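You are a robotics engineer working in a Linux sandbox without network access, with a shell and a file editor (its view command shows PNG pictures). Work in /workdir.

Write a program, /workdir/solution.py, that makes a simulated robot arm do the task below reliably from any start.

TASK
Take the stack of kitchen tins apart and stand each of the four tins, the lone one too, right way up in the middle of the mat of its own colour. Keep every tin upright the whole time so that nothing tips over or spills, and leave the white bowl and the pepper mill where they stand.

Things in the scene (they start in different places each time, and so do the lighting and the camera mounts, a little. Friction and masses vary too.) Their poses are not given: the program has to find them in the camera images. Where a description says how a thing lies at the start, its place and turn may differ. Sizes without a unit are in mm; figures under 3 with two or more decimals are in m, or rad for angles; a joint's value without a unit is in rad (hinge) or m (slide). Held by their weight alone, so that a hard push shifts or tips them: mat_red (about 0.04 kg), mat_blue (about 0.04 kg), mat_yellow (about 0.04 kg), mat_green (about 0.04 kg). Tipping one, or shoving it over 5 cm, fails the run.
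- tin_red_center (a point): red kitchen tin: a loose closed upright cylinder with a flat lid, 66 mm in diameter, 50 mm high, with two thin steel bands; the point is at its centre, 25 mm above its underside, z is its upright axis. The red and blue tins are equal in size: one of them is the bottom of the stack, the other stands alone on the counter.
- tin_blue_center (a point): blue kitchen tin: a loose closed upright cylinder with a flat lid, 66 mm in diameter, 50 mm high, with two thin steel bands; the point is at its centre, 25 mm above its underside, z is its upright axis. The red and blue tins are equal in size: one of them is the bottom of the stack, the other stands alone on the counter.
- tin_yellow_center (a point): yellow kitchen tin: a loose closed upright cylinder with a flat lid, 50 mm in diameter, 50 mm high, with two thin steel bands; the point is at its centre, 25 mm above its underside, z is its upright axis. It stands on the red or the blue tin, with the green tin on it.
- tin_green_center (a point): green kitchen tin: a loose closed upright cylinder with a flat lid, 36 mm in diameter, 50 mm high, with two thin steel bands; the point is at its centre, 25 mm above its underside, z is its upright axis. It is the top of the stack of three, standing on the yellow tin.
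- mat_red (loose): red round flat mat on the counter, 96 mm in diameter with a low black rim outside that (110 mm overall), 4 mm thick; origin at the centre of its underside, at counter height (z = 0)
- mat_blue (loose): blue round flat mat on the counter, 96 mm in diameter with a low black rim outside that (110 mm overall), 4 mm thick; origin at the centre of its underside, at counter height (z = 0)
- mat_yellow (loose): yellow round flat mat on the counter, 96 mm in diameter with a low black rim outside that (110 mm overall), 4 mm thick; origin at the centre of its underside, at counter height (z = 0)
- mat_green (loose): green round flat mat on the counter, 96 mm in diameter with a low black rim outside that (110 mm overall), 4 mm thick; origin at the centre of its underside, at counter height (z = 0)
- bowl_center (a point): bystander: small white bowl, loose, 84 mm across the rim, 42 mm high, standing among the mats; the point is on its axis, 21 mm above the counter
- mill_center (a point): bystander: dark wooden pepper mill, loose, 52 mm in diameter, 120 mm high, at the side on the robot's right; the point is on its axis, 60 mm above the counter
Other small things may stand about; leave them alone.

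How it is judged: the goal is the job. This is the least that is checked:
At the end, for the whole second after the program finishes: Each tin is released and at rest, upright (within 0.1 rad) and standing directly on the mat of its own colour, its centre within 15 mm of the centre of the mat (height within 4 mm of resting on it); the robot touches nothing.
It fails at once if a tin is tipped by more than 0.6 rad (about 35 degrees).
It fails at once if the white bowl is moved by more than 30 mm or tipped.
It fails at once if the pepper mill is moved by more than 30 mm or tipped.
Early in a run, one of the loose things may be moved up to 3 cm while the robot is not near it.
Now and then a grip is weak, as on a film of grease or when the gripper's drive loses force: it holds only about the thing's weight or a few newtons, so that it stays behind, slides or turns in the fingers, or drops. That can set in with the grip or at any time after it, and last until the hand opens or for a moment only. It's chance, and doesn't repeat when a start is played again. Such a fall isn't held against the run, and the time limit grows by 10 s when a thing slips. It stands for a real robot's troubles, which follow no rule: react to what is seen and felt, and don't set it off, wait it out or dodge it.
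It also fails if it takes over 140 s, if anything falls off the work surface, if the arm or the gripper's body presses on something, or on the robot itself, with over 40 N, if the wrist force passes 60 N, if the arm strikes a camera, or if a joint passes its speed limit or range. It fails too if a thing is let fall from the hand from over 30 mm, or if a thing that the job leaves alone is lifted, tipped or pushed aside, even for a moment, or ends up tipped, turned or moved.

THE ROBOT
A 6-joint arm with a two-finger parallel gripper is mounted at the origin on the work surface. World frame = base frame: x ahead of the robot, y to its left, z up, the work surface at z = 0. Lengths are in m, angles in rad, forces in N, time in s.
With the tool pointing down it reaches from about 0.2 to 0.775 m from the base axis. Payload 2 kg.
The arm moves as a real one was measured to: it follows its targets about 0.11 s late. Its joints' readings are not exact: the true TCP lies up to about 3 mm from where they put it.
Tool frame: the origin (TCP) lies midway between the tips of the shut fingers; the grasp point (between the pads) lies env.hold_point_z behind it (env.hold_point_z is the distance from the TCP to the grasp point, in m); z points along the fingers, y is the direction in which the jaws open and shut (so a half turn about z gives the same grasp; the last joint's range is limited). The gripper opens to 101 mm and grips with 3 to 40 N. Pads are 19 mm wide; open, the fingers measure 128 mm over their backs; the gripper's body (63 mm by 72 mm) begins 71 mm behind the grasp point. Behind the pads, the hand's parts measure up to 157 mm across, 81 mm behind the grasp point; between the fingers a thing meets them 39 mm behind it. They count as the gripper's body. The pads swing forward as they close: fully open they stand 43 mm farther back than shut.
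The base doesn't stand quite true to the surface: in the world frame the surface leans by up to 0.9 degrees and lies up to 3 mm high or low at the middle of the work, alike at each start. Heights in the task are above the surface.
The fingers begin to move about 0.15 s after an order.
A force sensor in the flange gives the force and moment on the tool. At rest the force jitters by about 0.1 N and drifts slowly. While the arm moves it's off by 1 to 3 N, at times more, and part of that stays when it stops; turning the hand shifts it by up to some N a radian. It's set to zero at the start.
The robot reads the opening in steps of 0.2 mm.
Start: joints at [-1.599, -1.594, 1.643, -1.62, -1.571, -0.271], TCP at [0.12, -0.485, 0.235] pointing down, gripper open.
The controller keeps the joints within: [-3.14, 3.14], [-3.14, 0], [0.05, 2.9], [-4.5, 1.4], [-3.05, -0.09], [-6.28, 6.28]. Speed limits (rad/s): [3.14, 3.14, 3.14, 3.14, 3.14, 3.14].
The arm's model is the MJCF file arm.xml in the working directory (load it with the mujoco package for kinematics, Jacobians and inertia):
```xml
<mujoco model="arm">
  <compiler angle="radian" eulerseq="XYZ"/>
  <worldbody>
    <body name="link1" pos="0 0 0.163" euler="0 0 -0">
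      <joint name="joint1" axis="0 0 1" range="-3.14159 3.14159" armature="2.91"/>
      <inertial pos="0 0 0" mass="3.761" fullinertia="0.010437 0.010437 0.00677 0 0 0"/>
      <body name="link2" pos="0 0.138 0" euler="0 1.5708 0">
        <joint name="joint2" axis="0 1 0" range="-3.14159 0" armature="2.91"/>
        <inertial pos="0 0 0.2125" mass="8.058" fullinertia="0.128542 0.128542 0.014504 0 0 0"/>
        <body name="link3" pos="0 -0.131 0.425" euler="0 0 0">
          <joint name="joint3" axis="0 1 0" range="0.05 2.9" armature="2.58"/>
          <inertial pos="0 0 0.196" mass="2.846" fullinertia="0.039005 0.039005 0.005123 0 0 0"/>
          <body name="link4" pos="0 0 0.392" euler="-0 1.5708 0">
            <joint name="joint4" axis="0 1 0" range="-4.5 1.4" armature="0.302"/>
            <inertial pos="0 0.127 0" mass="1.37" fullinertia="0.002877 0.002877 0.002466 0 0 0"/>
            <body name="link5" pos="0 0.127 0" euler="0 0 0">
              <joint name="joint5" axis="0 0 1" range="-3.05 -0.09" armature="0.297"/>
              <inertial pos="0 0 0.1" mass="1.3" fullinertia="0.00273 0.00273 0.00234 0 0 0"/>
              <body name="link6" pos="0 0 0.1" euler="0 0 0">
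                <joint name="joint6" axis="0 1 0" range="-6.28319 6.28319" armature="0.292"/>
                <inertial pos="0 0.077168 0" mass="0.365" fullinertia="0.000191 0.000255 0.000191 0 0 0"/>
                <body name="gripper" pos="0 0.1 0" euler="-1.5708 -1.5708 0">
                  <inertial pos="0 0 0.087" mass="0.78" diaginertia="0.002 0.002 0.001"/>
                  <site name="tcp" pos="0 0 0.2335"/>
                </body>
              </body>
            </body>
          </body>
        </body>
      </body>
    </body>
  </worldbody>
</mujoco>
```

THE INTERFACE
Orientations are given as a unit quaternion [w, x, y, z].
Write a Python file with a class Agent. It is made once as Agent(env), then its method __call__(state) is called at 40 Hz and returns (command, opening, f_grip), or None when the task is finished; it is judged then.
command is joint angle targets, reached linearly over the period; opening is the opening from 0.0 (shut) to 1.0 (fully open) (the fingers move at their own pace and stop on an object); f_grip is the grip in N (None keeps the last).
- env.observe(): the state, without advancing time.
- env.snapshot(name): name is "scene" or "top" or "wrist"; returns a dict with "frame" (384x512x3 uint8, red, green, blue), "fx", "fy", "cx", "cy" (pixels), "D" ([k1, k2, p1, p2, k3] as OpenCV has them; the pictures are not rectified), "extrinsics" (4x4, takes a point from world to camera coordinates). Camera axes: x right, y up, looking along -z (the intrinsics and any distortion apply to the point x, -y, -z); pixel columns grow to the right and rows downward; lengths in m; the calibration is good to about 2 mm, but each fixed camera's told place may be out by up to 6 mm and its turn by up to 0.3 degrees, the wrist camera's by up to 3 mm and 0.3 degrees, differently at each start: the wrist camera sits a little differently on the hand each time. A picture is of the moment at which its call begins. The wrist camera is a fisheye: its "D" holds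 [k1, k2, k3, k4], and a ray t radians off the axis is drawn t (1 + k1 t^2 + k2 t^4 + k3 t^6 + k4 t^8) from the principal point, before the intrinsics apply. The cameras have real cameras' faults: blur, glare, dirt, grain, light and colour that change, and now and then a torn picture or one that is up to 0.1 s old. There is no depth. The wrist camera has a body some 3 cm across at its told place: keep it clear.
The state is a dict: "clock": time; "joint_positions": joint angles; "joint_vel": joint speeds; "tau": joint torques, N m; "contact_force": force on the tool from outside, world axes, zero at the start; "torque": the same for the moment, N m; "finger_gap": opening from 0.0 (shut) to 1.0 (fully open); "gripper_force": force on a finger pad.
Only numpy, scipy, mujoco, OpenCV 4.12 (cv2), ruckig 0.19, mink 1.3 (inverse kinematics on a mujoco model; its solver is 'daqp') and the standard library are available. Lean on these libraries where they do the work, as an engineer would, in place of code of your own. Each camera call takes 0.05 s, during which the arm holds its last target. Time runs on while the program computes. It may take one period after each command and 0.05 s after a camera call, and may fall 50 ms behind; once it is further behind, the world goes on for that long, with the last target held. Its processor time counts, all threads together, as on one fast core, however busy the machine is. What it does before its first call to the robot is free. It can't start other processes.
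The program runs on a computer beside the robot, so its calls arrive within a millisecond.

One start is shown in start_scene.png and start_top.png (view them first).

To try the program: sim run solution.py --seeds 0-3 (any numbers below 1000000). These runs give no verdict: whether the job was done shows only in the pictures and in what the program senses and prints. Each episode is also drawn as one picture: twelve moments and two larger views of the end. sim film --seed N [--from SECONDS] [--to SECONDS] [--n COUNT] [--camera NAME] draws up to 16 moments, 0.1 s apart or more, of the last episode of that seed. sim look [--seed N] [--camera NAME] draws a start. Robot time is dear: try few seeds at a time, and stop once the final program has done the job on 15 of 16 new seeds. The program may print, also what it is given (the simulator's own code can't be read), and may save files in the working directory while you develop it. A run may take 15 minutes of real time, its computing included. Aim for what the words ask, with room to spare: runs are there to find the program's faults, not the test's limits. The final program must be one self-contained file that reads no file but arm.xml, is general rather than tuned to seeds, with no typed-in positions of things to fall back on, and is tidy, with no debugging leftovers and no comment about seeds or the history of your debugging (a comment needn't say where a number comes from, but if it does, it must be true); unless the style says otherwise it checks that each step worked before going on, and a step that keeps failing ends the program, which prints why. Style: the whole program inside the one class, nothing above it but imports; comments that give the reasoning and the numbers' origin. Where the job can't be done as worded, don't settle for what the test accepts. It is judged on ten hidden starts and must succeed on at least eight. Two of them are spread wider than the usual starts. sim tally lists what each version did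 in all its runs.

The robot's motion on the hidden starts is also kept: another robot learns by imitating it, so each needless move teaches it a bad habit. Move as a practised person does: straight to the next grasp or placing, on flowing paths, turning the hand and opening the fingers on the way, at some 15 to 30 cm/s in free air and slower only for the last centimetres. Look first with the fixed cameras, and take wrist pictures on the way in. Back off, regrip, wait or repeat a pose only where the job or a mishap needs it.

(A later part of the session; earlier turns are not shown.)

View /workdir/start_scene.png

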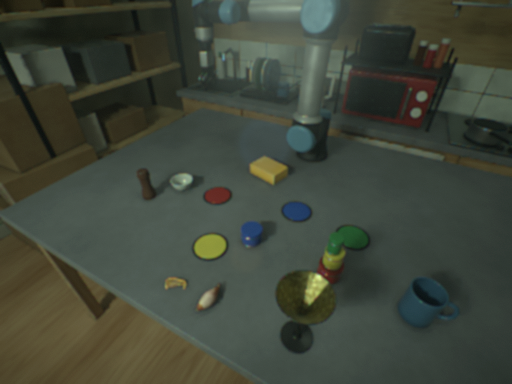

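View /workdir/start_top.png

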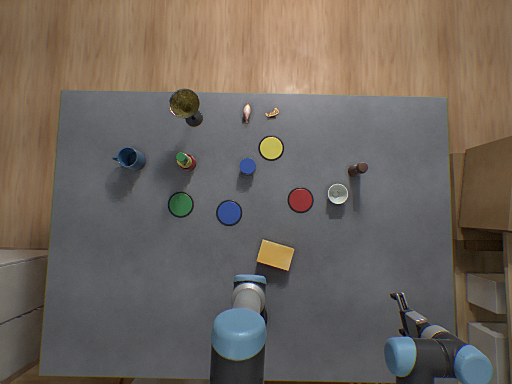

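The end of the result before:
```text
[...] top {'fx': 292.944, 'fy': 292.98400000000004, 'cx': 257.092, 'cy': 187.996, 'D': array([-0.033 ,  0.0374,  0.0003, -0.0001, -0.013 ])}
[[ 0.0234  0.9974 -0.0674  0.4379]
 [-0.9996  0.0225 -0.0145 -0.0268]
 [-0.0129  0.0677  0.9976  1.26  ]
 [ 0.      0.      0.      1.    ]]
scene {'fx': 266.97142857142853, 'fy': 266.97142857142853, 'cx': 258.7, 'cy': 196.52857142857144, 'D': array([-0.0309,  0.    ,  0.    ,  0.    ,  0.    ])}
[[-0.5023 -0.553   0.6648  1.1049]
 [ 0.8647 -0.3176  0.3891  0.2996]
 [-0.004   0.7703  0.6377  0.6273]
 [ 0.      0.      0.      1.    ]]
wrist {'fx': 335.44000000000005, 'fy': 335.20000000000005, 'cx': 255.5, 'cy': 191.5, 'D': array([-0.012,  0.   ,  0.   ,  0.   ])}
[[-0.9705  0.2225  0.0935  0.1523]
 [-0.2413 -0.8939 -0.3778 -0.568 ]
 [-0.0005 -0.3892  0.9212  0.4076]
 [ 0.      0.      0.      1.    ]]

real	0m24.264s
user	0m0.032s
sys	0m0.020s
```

```bash
cd /workdir; i=0; for t in 653032494862 652091934654 651049935954 651299718362 658084369150 659285931526 659865738190 662208903287 666414973125 666282955226 667302307912 669050574166; do mv data/cap_1799188$t.pkl data/s$i.pkl; i=$((i+1)); done
python -c "
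import pickle,numpy as np,cv2,mujoco
np.set_printoptions(precision=4,suppress=True)
D=[pickle.load(open(f'data/s{i}.pkl','rb')) for i in range(12)]
T=[cv2.resize(d['top'][0]['frame'][70:300,90:420,::-1],None,fx=1.6,fy=1.6,interpolation=cv2.INTER_CUBIC) for d in D]
cv2.imwrite('m.png',np.vstack([np.hstack(T[i:i+3]) for i in range(0,12,3)]))
T=[d['scene'][0]['frame'][100:,:,::-1] for d in D]
cv2.imwrite('m2.png',np.vstack([np.hstack(T[i:i+3]) for i in range(0,12,3)]))
m=mujoco.MjModel.from_xml_path('arm.xml');dd=mujoco.MjData(m)
for d in D[:3]:
  dd.qpos[:]=d['st']['joint_positions'];mujoco.mj_kinematics(m,dd);T=np.eye(4);T[:3,:3]=dd.site_xmat[0].reshape(3,3);T[:3,3]=dd.site_xpos[0]
  print(T);print(np.linalg.inv(T)@np.linalg.inv(d['wrist'][0]['extrinsics']))
"
```

View /workdir/m.png

View /workdir/m2.png

```text
[[ 0.2404 -0.9707 -0.      0.1202]
 [-0.9707 -0.2404  0.     -0.4853]
 [-0.      0.     -1.      0.235 ]
 [ 0.      0.      0.      1.    ]]
[[ 0.0009  0.9212  0.3892  0.0879]
 [ 1.     -0.001   0.0001 -0.0112]
 [ 0.0005  0.3892 -0.9212 -0.1727]
 [ 0.      0.      0.      1.    ]]
[[ 0.2404 -0.9707 -0.      0.1202]
 [-0.9707 -0.2404  0.     -0.4853]
 [-0.      0.     -1.      0.235 ]
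 [ 0.      0.      0.      1.    ]]
[[ 0.0009  0.9212  0.3892  0.0879]
 [ 1.     -0.001   0.0001 -0.0112]
 [ 0.0005  0.3892 -0.9212 -0.1727]
 [ 0.      0.      0.      1.    ]]
[[ 0.2404 -0.9707 -0.      0.1202]
 [-0.9707 -0.2404  0.     -0.4853]
 [-0.      0.     -1.      0.235 ]
 [ 0.      0.      0.      1.    ]]
[[ 0.0009  0.9212  0.3892  0.0879]
 [ 1.     -0.001   0.0001 -0.0112]
 [ 0.0005  0.3892 -0.9212 -0.1727]
 [ 0.      0.      0.      1.    ]]
```

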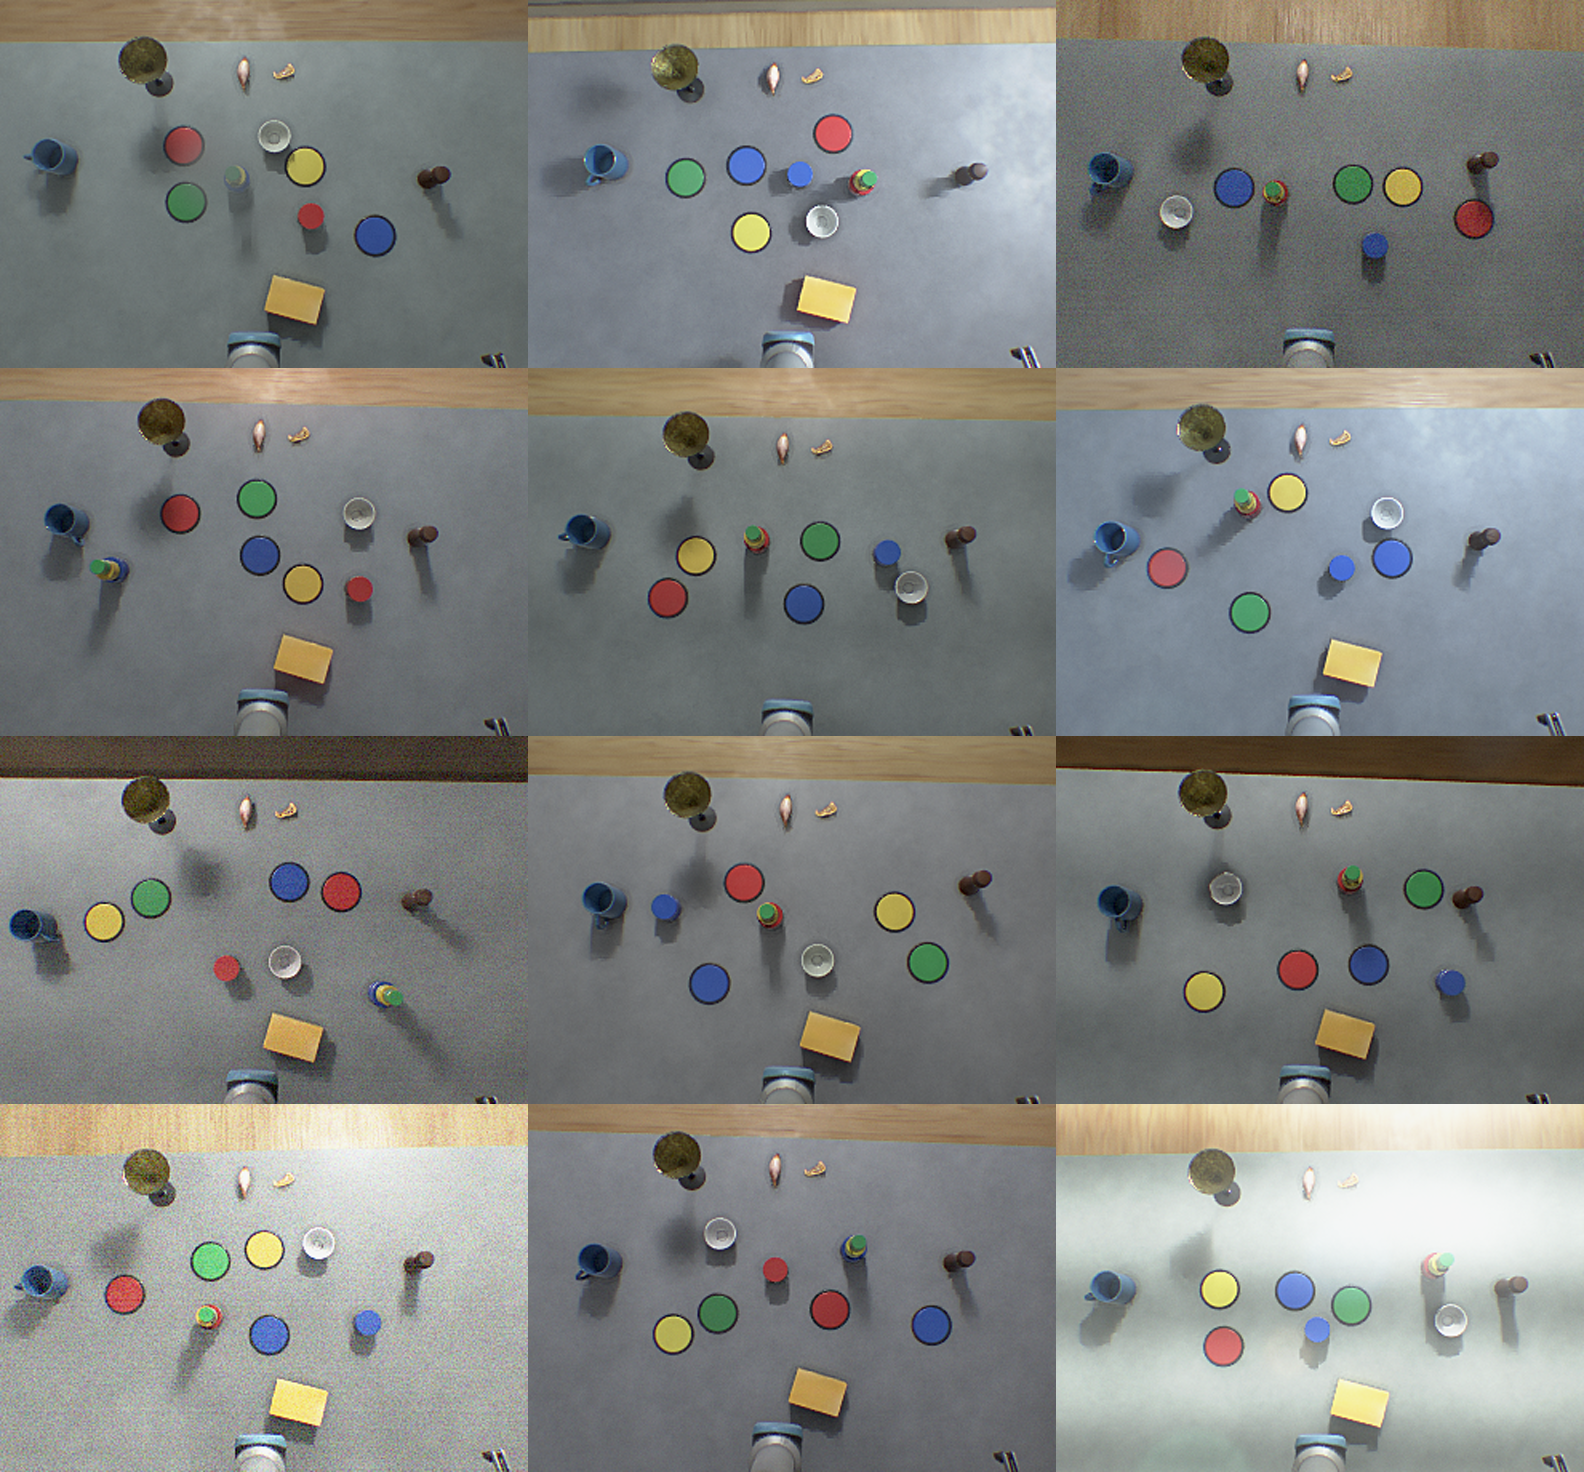

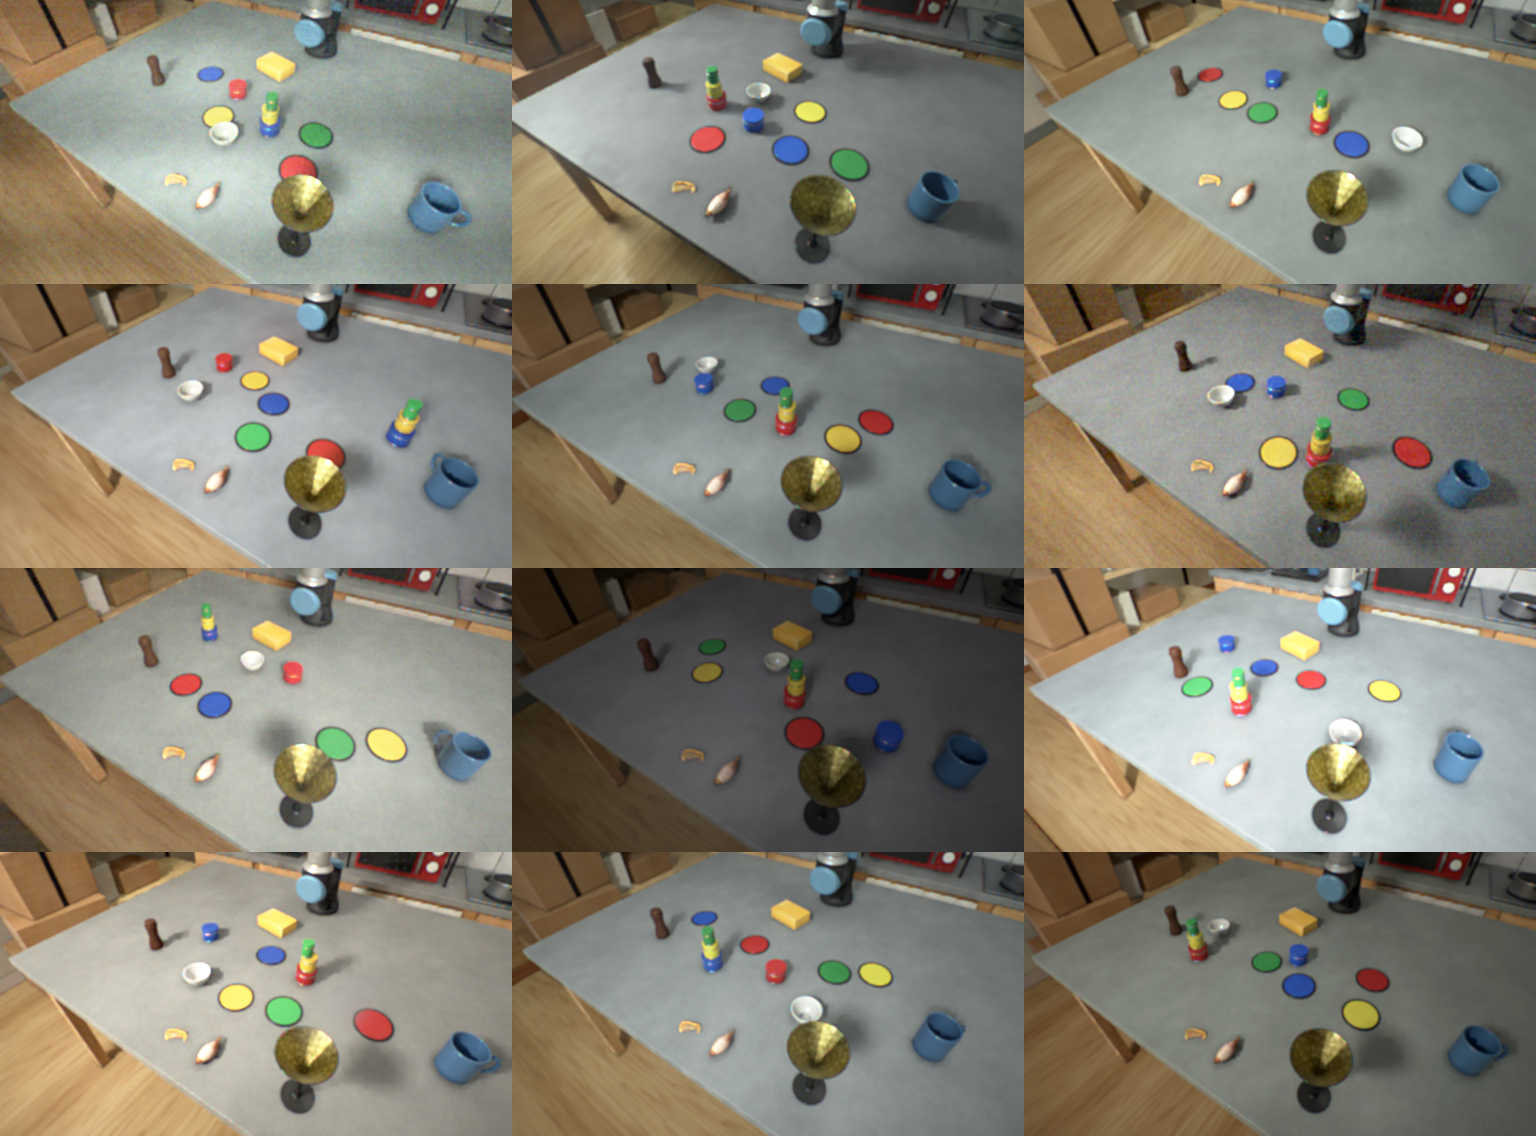

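```bash
cd /workdir; cat > t1.py <<'E'
import pickle,numpy as np,cv2
D=[pickle.load(open(f'data/s{i}.pkl','rb')) for i in range(12)]
def proj(s,P):
    E=s['extrinsics'];c=P@E[:3,:3].T+E[:3,3];x=c[...,0]/-c[...,2];y=c[...,1]/c[...,2];r2=x*x+y*y;k1,k2,p1,p2,k3=s['D']
    g=1+r2*(k1+r2*(k2+r2*k3))
    return np.stack([s['fx']*(x*g+2*p1*x*y+p2*(r2+2*x*x))+s['cx'],s['fy']*(y*g+p1*(r2+2*y*y)+2*p2*x*y)+s['cy']],-1).astype(np.float32)
X,Y=np.meshgrid(np.arange(.2,.8,.004),np.arange(-.55,.55,.004),indexing='ij')
rows=[]
for i in [0,5,7,9,11,6]:
  r=[]
  for n in ['top','scene']:
    s=D[i][n][0];f=cv2.GaussianBlur(s['frame'].astype(np.float32),(0,0),.7)
    t=cv2.remap(f,proj(s,np.stack([X,Y,X*0],-1)),None,cv2.INTER_LINEAR);bg=np.median(t.reshape(-1,3),0);print(i,n,bg)
    g=f/bg*.4;h=cv2.cvtColor(g,cv2.COLOR_RGB2HSV)
    hh=cv2.remap(h,proj(s,np.stack([X,Y,X*0],-1)),None,cv2.INTER_NEAREST);hh=hh[hh[...,1]>.4][:,0]
    print({k*5:int(v) for k,v in enumerate(np.histogram(hh,72,(0,360))[0]) if v>50})
    h[...,2]=np.clip(h[...,1]*1.6,0,1);h[...,1]=1
    v=cv2.cvtColor(h,cv2.COLOR_HSV2RGB)
    c=(slice(80,290),slice(100,400)) if n=='top' else (slice(130,340),slice(130,480))
    r+=[np.clip(g[c],0,1),v[c]]
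  rows.append(np.hstack(r))
cv2.imwrite('m.png',cv2.resize((np.vstack(rows)*255).astype(np.uint8)[...,::-1],None,fx=1.3,fy=1.3))
E
python t1.py
```

View /workdir/m.png

```text
0 top [109.331985 117.743034 116.20602 ]
{0: 230, 15: 88, 30: 64, 35: 762, 45: 447, 125: 59, 220: 111, 225: 355, 355: 428}
0 scene [166.48672 176.9213  166.93503]
{0: 246, 35: 247, 40: 606, 45: 1109, 50: 240, 120: 55, 125: 169, 130: 229, 205: 146, 210: 254, 215: 66, 220: 54, 225: 482, 350: 58, 355: 434}
5 top [131.71805 143.16675 156.00757]
{0: 347, 40: 802, 45: 437, 125: 61, 130: 411, 210: 107, 220: 645, 355: 127}
5 scene [141.36833 142.62614 135.74411]
{0: 313, 5: 114, 20: 87, 25: 54, 30: 99, 35: 269, 40: 654, 45: 1204, 50: 434, 55: 72, 125: 166, 130: 243, 135: 119, 200: 78, 205: 212, 210: 200, 215: 138, 220: 460, 225: 359, 230: 75, 355: 227}
7 top [112.55592  114.59791  115.069664]
{0: 486, 15: 61, 20: 64, 35: 524, 40: 309, 45: 345, 50: 108, 125: 70, 130: 380, 210: 150, 215: 56, 220: 641, 225: 77}
7 scene [66.80513 66.21974 66.61381]
{0: 561, 15: 212, 35: 589, 40: 709, 45: 1096, 50: 487, 120: 52, 125: 159, 130: 427, 205: 271, 210: 420, 220: 685, 225: 216, 355: 136}
9 top [170.8219  173.68336 168.04419]
{0: 179, 5: 83, 45: 360, 50: 620, 125: 92, 130: 179, 135: 108, 215: 78, 220: 271, 225: 269, 230: 87, 350: 81, 355: 170}
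9 scene [178.9718  174.3623  159.90097]
{0: 181, 10: 79, 15: 212, 35: 182, 40: 262, 45: 753, 50: 214, 55: 863, 60: 69, 125: 56, 130: 489, 135: 91, 210: 102, 220: 165, 225: 627, 230: 69, 355: 417}
11 top [203.4349  212.76924 205.34468]
{45: 166, 50: 395, 225: 612, 355: 409}
11 scene [108.0084   110.319885 100.608795]
{0: 160, 15: 110, 30: 121, 35: 1002, 40: 741, 45: 311, 50: 606, 55: 106, 130: 490, 135: 80, 210: 243, 220: 405, 225: 469, 230: 78, 355: 504}
6 top [126.22366 128.07408 125.7159 ]
{0: 286, 30: 103, 35: 620, 40: 174, 45: 347, 50: 68, 125: 102, 130: 156, 135: 122, 220: 170, 225: 288, 230: 58, 355: 333}
6 scene [173.07562 174.34737 162.58632]
{0: 188, 15: 112, 20: 135, 35: 180, 40: 628, 45: 927, 50: 612, 130: 322, 135: 140, 220: 200, 225: 425, 230: 79, 350: 60, 355: 661}
```

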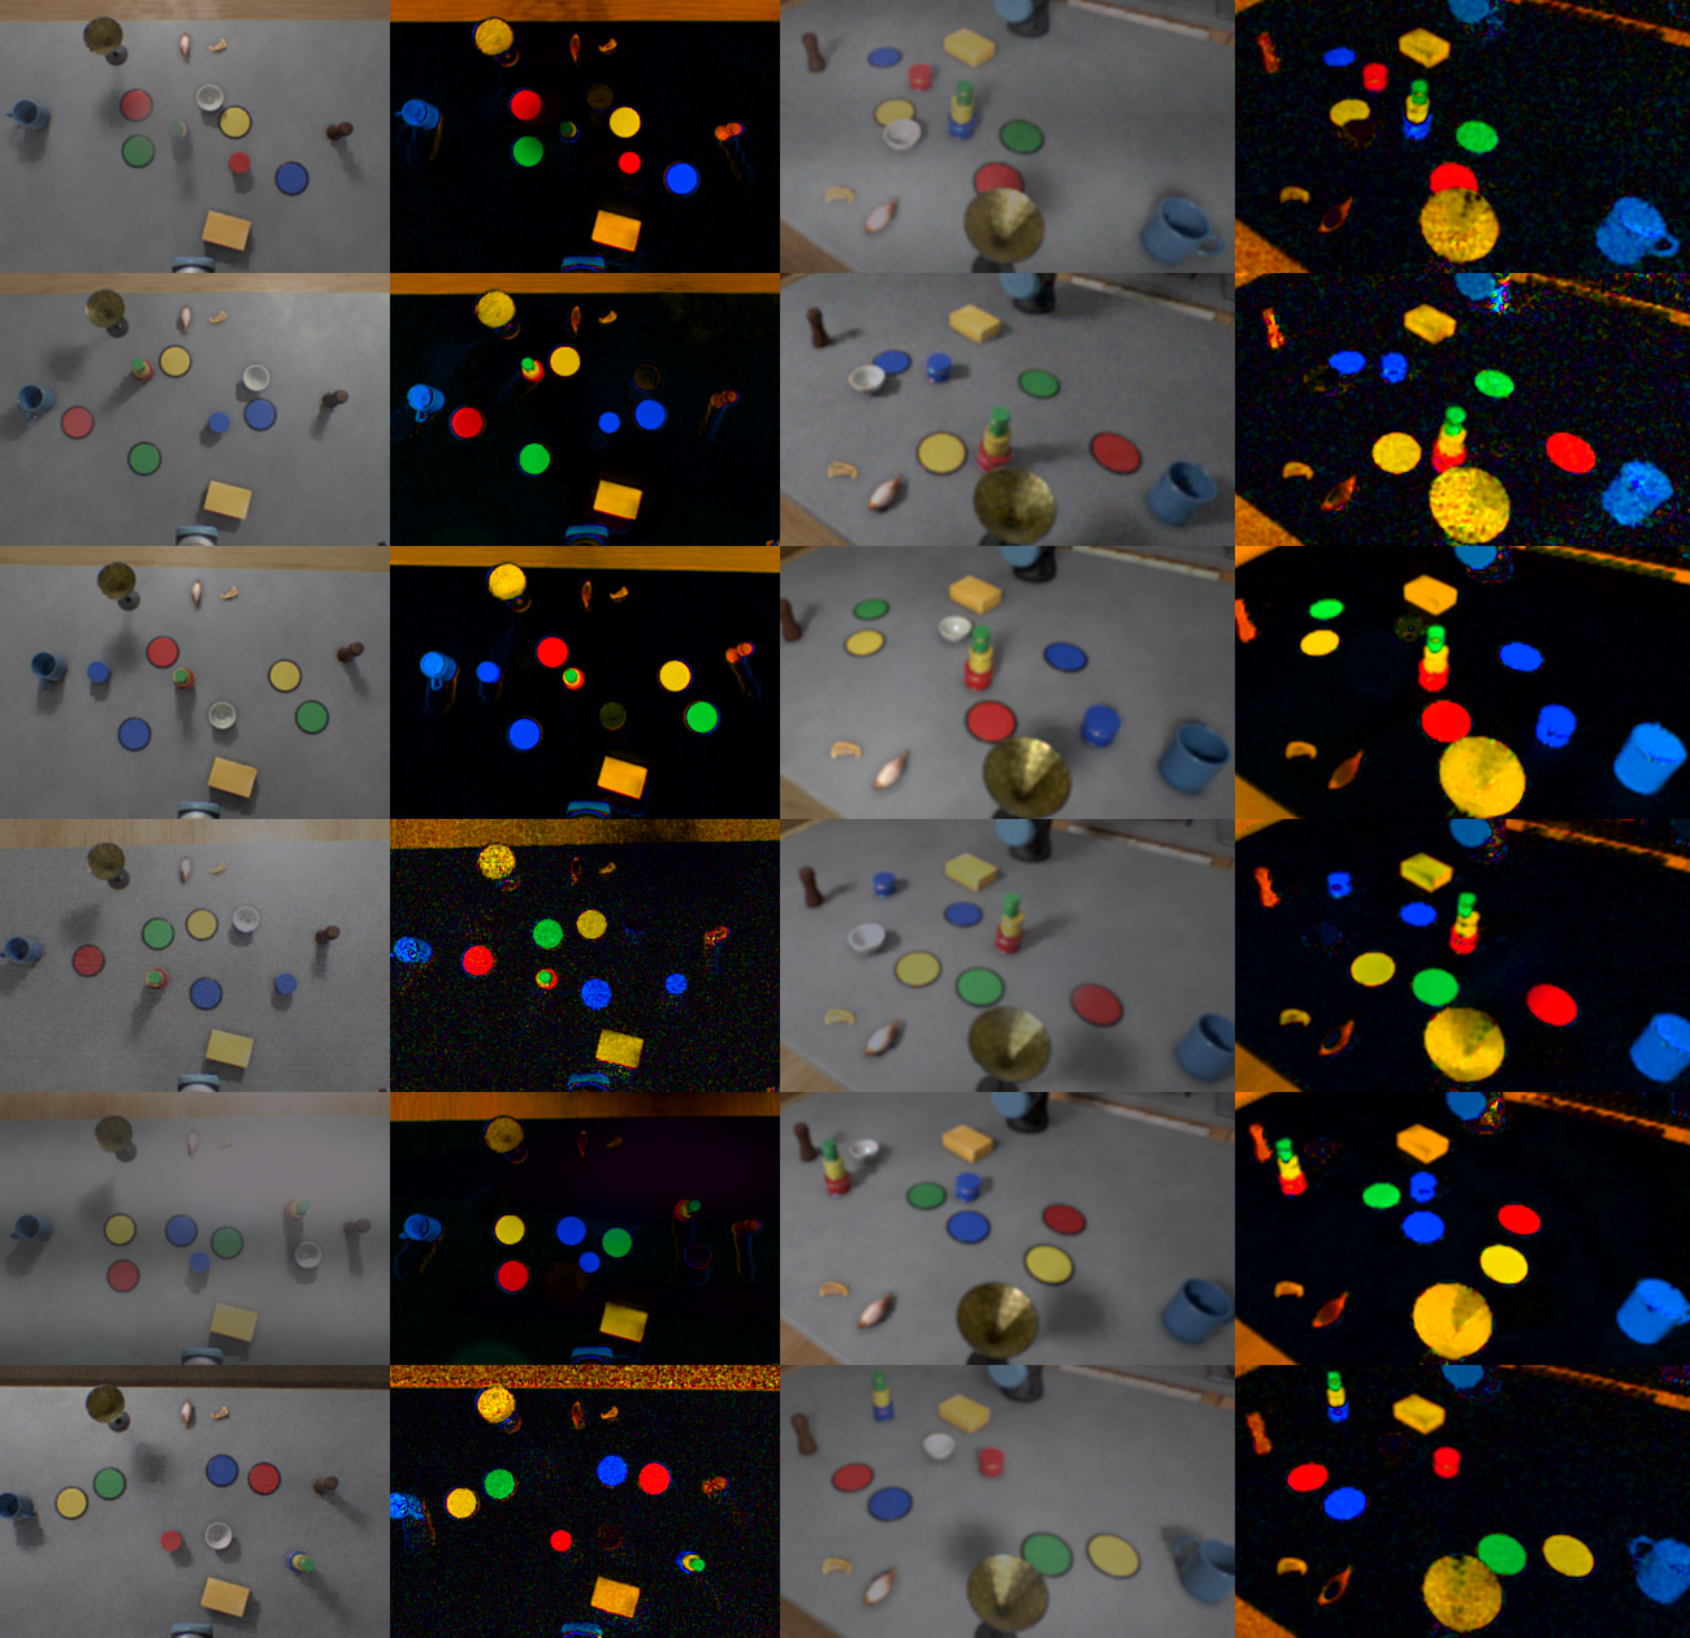

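```bash
cd /workdir; cat > base.py <<'E'
from types import SimpleNamespace

import cv2
import mink
import mujoco
import numpy as np
from scipy.spatial.transform import Rotation


class Agent:
    RADIUS = {"green": 0.018, "yellow": 0.025, "red": 0.033, "blue": 0.033}
    HUE = {"red": (359, 8, 14), "yellow": (50, 10, 18), "green": (130, 22, 36), "blue": (227, 11, 18), "brown": (17, 10, 18)}

    def __init__(self, env):
        self.model = mujoco.MjModel.from_xml_path("arm.xml")
        self.ik = mink.Configuration(self.model)
        self.fk = mink.Configuration(self.model)
        self.task = mink.FrameTask("tcp", "site", position_cost=1.0, orientation_cost=0.3)
        self.limits = [mink.ConfigurationLimit(self.model)]
        self.env = env

    def tool_pose(self, q):
        self.fk.update(q)
        return self.fk.get_transform_frame_to_world("tcp", "site").as_matrix()

    @staticmethod
    def down(yaw):
        c, s = np.cos(yaw), np.sin(yaw)
        return np.array([[c, s, 0], [s, -c, 0], [0, 0, -1.0]])

    def solve(self, p, yaw):
        self.task.set_target(mink.SE3.from_rotation_and_translation(mink.SO3.from_matrix(self.down(yaw)), p))
        for _ in range(2):
            self.ik.integrate_inplace(mink.solve_ik(self.ik, [self.task], 1.0, "daqp", damping=1e-6, limits=self.limits), 1.0)
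        return self.ik.q.copy()

    def develop(self, shot, fisheye):
        ext = np.diag([1.0, -1.0, -1.0]) @ np.asarray(shot["extrinsics"])[:3]
        view = SimpleNamespace(R=ext[:, :3], origin=-ext[:, :3].T @ ext[:, 3], fisheye=fisheye, maps={},
                               D=np.asarray(shot["D"], float),
                               K=np.array([[shot["fx"], 0, shot["cx"]], [0, shot["fy"], shot["cy"]], [0, 0, 1.0]]))
        rgb = cv2.GaussianBlur(shot["frame"].astype(np.float32), (0, 0), 0.9)
        sample = rgb[100:300:4, 100:420:4].reshape(-1, 3) + 1
        sample = sample[np.argsort(np.ptp(sample, axis=1) / sample.max(1))[:len(sample) * 3 // 4]]
        view.rgb = rgb / np.median(sample, axis=0)
        view.hsv = cv2.split(cv2.cvtColor(view.rgb, cv2.COLOR_RGB2HSV))
        return view

    @staticmethod
    def project(view, points):
        local = ((np.reshape(points, (-1, 3)) - view.origin) @ view.R.T)[:, None]
        local[..., 2] = np.maximum(local[..., 2], 1e-3)
        lens = cv2.fisheye if view.fisheye else cv2
        return lens.projectPoints(local, np.zeros(3), np.zeros(3), view.K, view.D)[0][:, 0]

    @staticmethod
    def back_project(view, pixels, z):
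        lens = cv2.fisheye if view.fisheye else cv2
        flat = lens.undistortPoints(np.array(pixels, float).reshape(-1, 1, 2), view.K, view.D)[:, 0]
        rays = np.column_stack([flat, np.ones(len(flat))]) @ view.R
        return view.origin + rays * ((z - view.origin[2]) / rays[:, 2:])

    def colour_map(self, view, colour):
        if colour not in view.maps:
            hue, sat, val = view.hsv
            if colour == "white":
                grey = np.clip(val * 80, 1, 255).astype(np.uint8)
                m = np.clip((grey / cv2.medianBlur(grey, 51).astype(np.float32) - 1.04) / 0.12, 0, 1) * (sat < 0.25)
            else:
                centre, full, none = self.HUE[colour]
                off = 180 - np.abs(np.abs(hue - centre) - 180)
                m = np.clip((none - off) / (none - full), 0, 1) * np.clip((sat - 0.12) / 0.2, 0, 1)
            view.maps[colour] = m
        return view.maps[colour]

    def silhouette(self, view, base, radius, height):
        a = np.linspace(0, 2 * np.pi, 32, endpoint=False)
        ring = base + radius * np.column_stack([np.cos(a), np.sin(a), 0 * a])
        return cv2.convexHull(self.project(view, np.vstack([ring, ring + [0, 0, height]])).astype(np.float32))[:, 0]

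    def match(self, view, thing, base, reach, hidden=()):
        outline = self.silhouette(view, base, thing.radius, thing.height)
        scale = view.K[0, 0] / np.linalg.norm(base - view.origin)
        band, span = max(2, int(0.008 * scale)), int(np.ceil(reach * scale))
        corner = np.floor(outline.min(0)).astype(int) - band - 1
        w, h = np.ceil(outline.max(0)).astype(int) + band + 2 - corner
        inside, seen = np.zeros((h, w), np.uint8), np.ones((h, w), np.uint8)
        cv2.fillConvexPoly(inside, np.int32((outline - corner) * 16), 1, shift=4)
        for poly in hidden:
            cv2.fillConvexPoly(seen, np.int32((poly - corner) * 16), 0, shift=4)
        around = (cv2.dilate(inside, cv2.getStructuringElement(cv2.MORPH_ELLIPSE, (2 * band + 1,) * 2)) - inside) * seen
        inside = inside * seen
        if inside.sum() < 10 or around.sum() < 10:
            return 0.0, base
        template = np.float32(inside / inside.sum() - around / around.sum())
        shift = np.float32([[1, 0, span - corner[0]], [0, 1, span - corner[1]]])
        patch = cv2.warpAffine(self.colour_map(view, thing.colour), shift, (int(w + 2 * span), int(h + 2 * span)), flags=cv2.INTER_NEAREST)
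        _, score, _, where = cv2.minMaxLoc(cv2.matchTemplate(patch, template, cv2.TM_CCORR))
        middle = base + [0, 0, thing.height / 2]
        return score, base + self.back_project(view, self.project(view, middle) + where - span, middle[2])[0] - middle

    def agree(self, views, thing, base, covers=(), reach=0.018):
        found = [self.match(v, thing, base, reach, [self.silhouette(v, c.base, c.radius, c.height) for c in covers]) for v in views]
        weights = np.array([max(s, 0.01) ** 2 * w for (s, _), w in zip(found, (3, 1))])
        return np.mean([s for s, _ in found]), weights @ [p for _, p in found] / weights.sum()

    def search(self, views, thing, z, avoid=()):
        results = []
        for view in views:
            size = view.K[0, 0] * thing.radius / 1.1
            smooth = cv2.GaussianBlur(self.colour_map(view, thing.colour), (0, 0), size / 2)
            rows, cols = np.nonzero((smooth > 0.2) & (smooth == cv2.dilate(smooth, np.ones((9, 9)))))
            if len(rows) == 0:
                continue
            tried = []
            for p in self.back_project(view, np.column_stack([cols, rows]), z + thing.height / 2) - [0, 0, thing.height / 2]:
                if p[0] > 0.1 and 0.2 < np.hypot(*p[:2]) < 0.85 and all(np.linalg.norm(p - o) > 0.012 for o in tried):
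                    tried.append(p)
                    results.append(self.agree(views, thing, p))
        results = [r for r in results if all(np.linalg.norm((r[1] - o.base)[:2]) > o.radius + thing.radius / 2 for o in avoid)]
        return sorted(results, key=lambda r: -r[0])
E
cat > t2.py <<'E'
from base import *
import pickle,time
np.set_printoptions(precision=3,suppress=True)
cv2.setNumThreads(1)
A=Agent(None);N=SimpleNamespace
for i in range(12):
    d=pickle.load(open(f'data/s{i}.pkl','rb'));t=time.time()
    V=[A.develop(d[n][0],False) for n in('top','scene')]
    print(i)
    for nm,c,r,h,z in [('mat',c,.048,.004,0) for c in A.RADIUS]+[('tin','green',.018,.05,.1),('tin','red',.033,.05,0),('tin','blue',.033,.05,0),('bowl','white',.040,.02,.022),('mill','brown',.022,.12,0)]:
        R=A.search(V,N(colour=c,radius=r,height=h),z)
        if not R: print(nm,c,None);continue
        o=[x for x in R if np.linalg.norm(x[1]-R[0][1])>.04]
        m=[A.match(v,N(colour=c,radius=r,height=h),R[0][1],.018) for v in V]
        print('  ',nm,c,'%.2f'%R[0][0],R[0][1],'%.2f %.2f'%(m[0][0],m[1][0]),(m[1][1]-m[0][1])[:2],'| %.2f'%o[0][0] if o else '',len(R))
    print(time.time()-t)
E
python t2.py
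```

```text
0
   mat green 0.88 [0.509 0.179 0.   ] 0.83 0.90 [-0.014 -0.005] | 0.20 3
   mat yellow 0.84 [ 0.602 -0.135  0.   ] 0.92 0.77 [-0.012 -0.006] | 0.31 7
   mat red 0.72 [0.665 0.189 0.   ] 0.91 0.59 [-0.018 -0.008] | 0.50 4
   mat blue 0.86 [ 0.417 -0.318  0.   ] 0.79 0.88 [-0.012 -0.001] | 0.31 8
   tin green 0.32 [0.553 0.042 0.1  ] 0.02 0.61 [-0.023 -0.014] | 0.23 5
   tin red 0.86 [ 0.47  -0.146 -0.   ] 0.90 0.83 [-0.016 -0.003] | 0.48 5
   tin blue 0.45 [ 0.418 -0.314 -0.   ] 0.41 0.50 [0.006 0.011] | 0.33 12
   bowl white 0.53 [ 0.673 -0.057  0.022] 0.41 0.66 [-0.017 -0.006] | 0.05 4
   mill brown 0.61 [ 0.565 -0.449  0.   ] 0.69 0.53 [-0.003 -0.012] | 0.20 16
0.19186115264892578
1
   mat green 0.90 [0.579 0.273 0.   ] 0.90 0.84 [ 0.009 -0.013] | 0.16 4
   mat yellow 0.79 [0.43  0.097 0.   ] 0.86 0.69 [ 0.014 -0.007] | 0.40 6
   mat red 0.83 [ 0.692 -0.127  0.   ] 0.85 0.76 [ 0.013 -0.008] | 0.30 3
   mat blue 0.76 [0.611 0.107 0.   ] 0.79 0.65 [ 0.008 -0.012] | 0.54 6
   tin green 0.65 [ 0.549 -0.206  0.1  ] 0.65 0.62 [ 0.004 -0.006] | 0.24 9
   tin red 0.48 [ 0.695 -0.11  -0.   ] 0.44 0.51 [ 0.013 -0.   ] | 0.32 4
   tin blue 0.88 [ 0.577 -0.035 -0.   ] 0.87 0.86 [ 0.006 -0.011] | 0.47 7
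   bowl white 0.63 [ 0.452 -0.091  0.022] 0.66 0.57 [ 0.    -0.016] | 0.17 4
   mill brown 0.18 [0.828 0.027 0.   ] 0.24 0.16 [ 0.02  -0.003] | 0.09 10
0.22693634033203125
2
   mat green 0.90 [ 0.561 -0.112  0.   ] 0.90 0.88 [0.001 0.013] | 0.21 3
   mat yellow 0.88 [ 0.555 -0.248  0.   ] 0.89 0.85 [0.001 0.01 ] | 0.25 4
   mat red 0.87 [ 0.471 -0.44   0.   ] 0.88 0.85 [0.001 0.017] | 0.29 3
   mat blue 0.84 [0.547 0.207 0.   ] 0.84 0.83 [-0.007  0.004] | 0.53 5
   tin green 0.65 [0.53  0.093 0.1  ] 0.57 0.69 [-0.014  0.   ] | 0.22 5
   tin red 0.50 [ 0.489 -0.426 -0.   ] 0.51 0.49 [0.024 0.033] | 0.34 3
   tin blue 0.86 [ 0.399 -0.17  -0.   ] 0.91 0.82 [0.002 0.01 ] | 0.47 6
   bowl white 0.77 [0.476 0.349 0.022] 0.71 0.81 [-0.014  0.001] | 0.04 3
   mill brown 0.50 [ 0.62  -0.446  0.   ] 0.44 0.62 [0.012 0.02 ] | 0.20 12
0.21431398391723633
3
   mat green 0.90 [0.683 0.029 0.   ] 0.92 0.83 [-0.002  0.007] | 0.23 4
   mat yellow 0.91 [ 0.457 -0.102  0.   ] 0.92 0.85 [0.003 0.006] | 0.33 8
   mat red 0.73 [0.635 0.233 0.   ] 0.88 0.59 [-0.005  0.001] | 0.54 5
   mat blue 0.88 [0.528 0.014 0.   ] 0.88 0.89 [0.003 0.005] | 0.34 6
   tin green 0.72 [0.482 0.404 0.1  ] 0.62 0.77 [-0.003 -0.003] | 0.25 8
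   tin red 0.87 [ 0.443 -0.245 -0.   ] 0.87 0.86 [0.005 0.008] | 0.40 5
   tin blue 0.45 [ 0.527  0.034 -0.   ] 0.36 0.55 [0.01 0.01] | 0.37 7
   bowl white 0.56 [ 0.641 -0.245  0.022] 0.35 0.74 [-0.002  0.007] | 0.10 4
   mill brown 0.62 [ 0.584 -0.397  0.   ] 0.59 0.66 [0.013 0.009] | 0.27 12
0.2412874698638916
4
   mat green 0.91 [ 0.593 -0.076  0.   ] 0.93 0.90 [-0.002 -0.006] | 0.21 4
   mat yellow 0.87 [0.549 0.257 0.   ] 0.91 0.81 [-0.012 -0.002] | 0.24 4
   mat red 0.84 [0.435 0.331 0.   ] 0.84 0.75 [-0.009 -0.002] | 0.30 3
   mat blue 0.80 [ 0.424 -0.036  0.   ] 0.84 0.74 [-0.003 -0.006] | 0.52 7
   tin green 0.62 [0.594 0.093 0.1  ] 0.59 0.68 [-0.017 -0.015] | 0.23 5
   tin red 0.50 [ 0.431  0.328 -0.   ] 0.45 0.54 [-0.001  0.024] | 0.36 4
   tin blue 0.84 [ 0.562 -0.253 -0.   ] 0.89 0.82 [-0.005 -0.004] | 0.49 9
   bowl white 0.62 [ 0.467 -0.32   0.022] 0.49 0.73 [-0.013 -0.017] | 0.12 7
   mill brown 0.61 [ 0.601 -0.429  0.   ] 0.57 0.66 [ 0.01  -0.014] | 0.25 14
0.24309086799621582
5
   mat green 0.88 [0.39  0.163 0.   ] 0.94 0.85 [-0.003 -0.005] | 0.21 4
   mat yellow 0.84 [0.708 0.059 0.   ] 0.92 0.70 [ 0. -0.] | 0.38 6
   mat red 0.78 [0.509 0.383 0.   ] 0.89 0.66 [-0.002 -0.003] | 0.22 3
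   mat blue 0.81 [ 0.527 -0.218  0.   ] 0.84 0.82 [ 0.002 -0.007] | 0.53 7
   tin green 0.68 [0.672 0.161 0.1  ] 0.58 0.72 [-0.007 -0.005] | 0.22 4
   tin red 0.52 [ 0.505  0.372 -0.   ] 0.48 0.55 [ 0.03  -0.013] | 0.28 6
   tin blue 0.87 [ 0.501 -0.08  -0.   ] 0.89 0.83 [ 0.002 -0.003] | 0.48 7
   bowl white 0.56 [ 0.645 -0.206  0.022] 0.52 0.60 [-0.006 -0.014] | 0.07 5
   mill brown 0.34 [ 0.577 -0.441 -0.   ] 0.24 0.45 [ 0.01  -0.004] | 0.22 21
0.2526099681854248
6
   mat green 0.92 [0.617 0.279 0.   ] 0.96 0.88 [0.003 0.001] | 0.15 4
   mat yellow 0.88 [0.552 0.401 0.   ] 0.93 0.80 [0.002 0.003] | 0.33 8
   mat red 0.85 [ 0.639 -0.23   0.   ] 0.89 0.80 [0.005 0.   ] | 0.53 4
   mat blue 0.81 [ 0.664 -0.091  0.   ] 0.83 0.77 [ 0.005 -0.   ] | 0.35 8
   tin green 0.67 [ 0.371 -0.337  0.1  ] 0.62 0.68 [0.01  0.009] | 0.25 8
   tin red 0.89 [ 0.432  0.071 -0.   ] 0.90 0.86 [ 0.006 -0.001] | 0.49 4
   tin blue 0.47 [ 0.662 -0.07  -0.   ] 0.42 0.54 [0.02  0.009] | 0.39 10
   bowl white 0.64 [ 0.451 -0.081  0.022] 0.44 0.87 [0. 0.] | 0.08 3
   mill brown 0.58 [ 0.616 -0.408  0.   ] 0.52 0.66 [ 0.008 -0.002] | 0.19 15
0.2525653839111328
7
   mat green 0.90 [ 0.453 -0.358  0.   ] 0.95 0.87 [-0.004  0.007] | 0.22 4
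   mat yellow 0.84 [ 0.584 -0.267  0.   ] 0.89 0.80 [-0.012  0.003] | 0.37 6
   mat red 0.76 [0.655 0.133 0.   ] 0.84 0.68 [-0.006  0.003] | 0.31 3
   mat blue 0.75 [0.383 0.215 0.   ] 0.81 0.69 [-0.008  0.004] | 0.58 7
   tin green 0.67 [0.559 0.062 0.1  ] 0.60 0.75 [-0.013 -0.001] | 0.19 5
   tin red 0.47 [ 0.664  0.121 -0.   ] 0.42 0.51 [0.013 0.015] | 0.38 4
   tin blue 0.89 [ 0.576  0.334 -0.   ] 0.88 0.90 [-0.01   0.004] | 0.47 8
   bowl white 0.67 [ 0.443 -0.066  0.022] 0.49 0.87 [-0.015  0.   ]  2
   mill brown 0.68 [ 0.656 -0.455  0.   ] 0.65 0.71 [0.004 0.005] | 0.22 16
0.2348337173461914
8
   mat green 0.91 [ 0.645 -0.313  0.   ] 0.90 0.87 [0.004 0.004] | 0.20 4
   mat yellow 0.85 [0.357 0.264 0.   ] 0.95 0.73 [0.009 0.005] | 0.34 7
   mat red 0.82 [0.421 0.022 0.   ] 0.79 0.78 [0.005 0.002] | 0.32 3
   mat blue 0.89 [ 0.438 -0.166  0.   ] 0.85 0.87 [0.005 0.003] | 0.54 6
   tin green 0.67 [ 0.662 -0.108  0.1  ] 0.60 0.68 [-0.005  0.006] | 0.20 5
   tin red 0.44 [ 0.453  0.021 -0.   ] 0.36 0.55 [ 0.031 -0.011] | 0.39 4
   tin blue 0.85 [ 0.396 -0.378 -0.   ] 0.85 0.84 [0.006 0.005] | 0.43 8
   bowl white 0.32 [0.621 0.213 0.022] 0.21 0.42 [-0.008 -0.001] | 0.21 4
   mill brown 0.72 [ 0.617 -0.407  0.   ] 0.74 0.70 [0.017 0.003] | 0.21 14
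0.23722529411315918
9
   mat green 0.92 [0.642 0.127 0.   ] 0.92 0.87 [-0.012 -0.001] | 0.23 4
   mat yellow 0.89 [ 0.671 -0.022  0.   ] 0.92 0.86 [-0.006  0.003] | 0.41 6
   mat red 0.86 [0.558 0.358 0.   ] 0.87 0.83 [-0.012  0.001] | 0.29 3
   mat blue 0.88 [ 0.439 -0.029  0.   ] 0.87 0.86 [-0.002  0.003] | 0.50 6
   tin green 0.66 [0.488 0.122 0.1  ] 0.60 0.74 [-0.012 -0.002] | 0.25 6
   tin red 0.53 [ 0.572  0.355 -0.   ] 0.49 0.56 [0.002 0.024] | 0.34 4
   tin blue 0.83 [ 0.463 -0.285 -0.   ] 0.84 0.81 [-0.006  0.008] | 0.46 9
   bowl white 0.51 [ 0.671 -0.17   0.022] 0.37 0.67 [-0.014 -0.004] | 0.08 4
   mill brown 0.47 [ 0.619 -0.406  0.   ] 0.28 0.62 [0.004 0.004] | 0.19 17
0.2471632957458496
10
   mat green 0.91 [0.458 0.174 0.   ] 0.92 0.87 [0.003 0.004] | 0.18 4
   mat yellow 0.80 [0.402 0.288 0.   ] 0.91 0.72 [-0.003  0.006] | 0.35 6
   mat red 0.88 [ 0.477 -0.127  0.   ] 0.88 0.78 [0.005 0.003] | 0.58 4
   mat blue 0.84 [ 0.443 -0.403  0.   ] 0.80 0.87 [0.003 0.013] | 0.36 6
   tin green 0.65 [ 0.64  -0.184  0.1  ] 0.62 0.64 [-0.006  0.006] | 0.22 5
   tin red 0.89 [ 0.578  0.021 -0.   ] 0.90 0.87 [-0.002  0.003] | 0.45 4
   tin blue 0.46 [ 0.463 -0.397 -0.   ] 0.40 0.49 [0.018 0.027] | 0.40 8
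   bowl white 0.62 [0.666 0.169 0.022] 0.53 0.78 [-0.007 -0.002]  2
   mill brown 0.57 [ 0.612 -0.445  0.   ] 0.54 0.59 [0.01  0.002] | 0.21 17
0.22293877601623535
11
   mat green 0.86 [ 0.508 -0.086  0.   ] 0.83 0.87 [ 0.006 -0.   ] | 0.20 3
   mat yellow 0.80 [0.555 0.271 0.   ] 0.93 0.67 [ 0.005 -0.001] | 0.34 6
   mat red 0.85 [0.4   0.259 0.   ] 0.95 0.74 [ 0.006 -0.001] | 0.27 3
   mat blue 0.80 [0.55  0.065 0.   ] 0.91 0.67 [ 0.005 -0.001] | 0.52 6
   tin green 0.41 [ 0.612 -0.315  0.1  ] 0.09 0.73 [-0.004  0.004] | 0.21 3
   tin red 0.49 [0.421 0.257 0.   ] 0.44 0.54 [0.011 0.019] | 0.28 3
   tin blue 0.88 [0.443 0.004 0.   ] 0.91 0.87 [ 0.007 -0.   ] | 0.47 7
   bowl white 0.48 [ 0.46  -0.354  0.022] 0.31 0.69 [-0.004 -0.004] | 0.15 6
   mill brown 0.29 [ 0.568 -0.478 -0.   ] 0.03 0.60 [ 0.009 -0.007] | 0.24 8
0.20638799667358398
```

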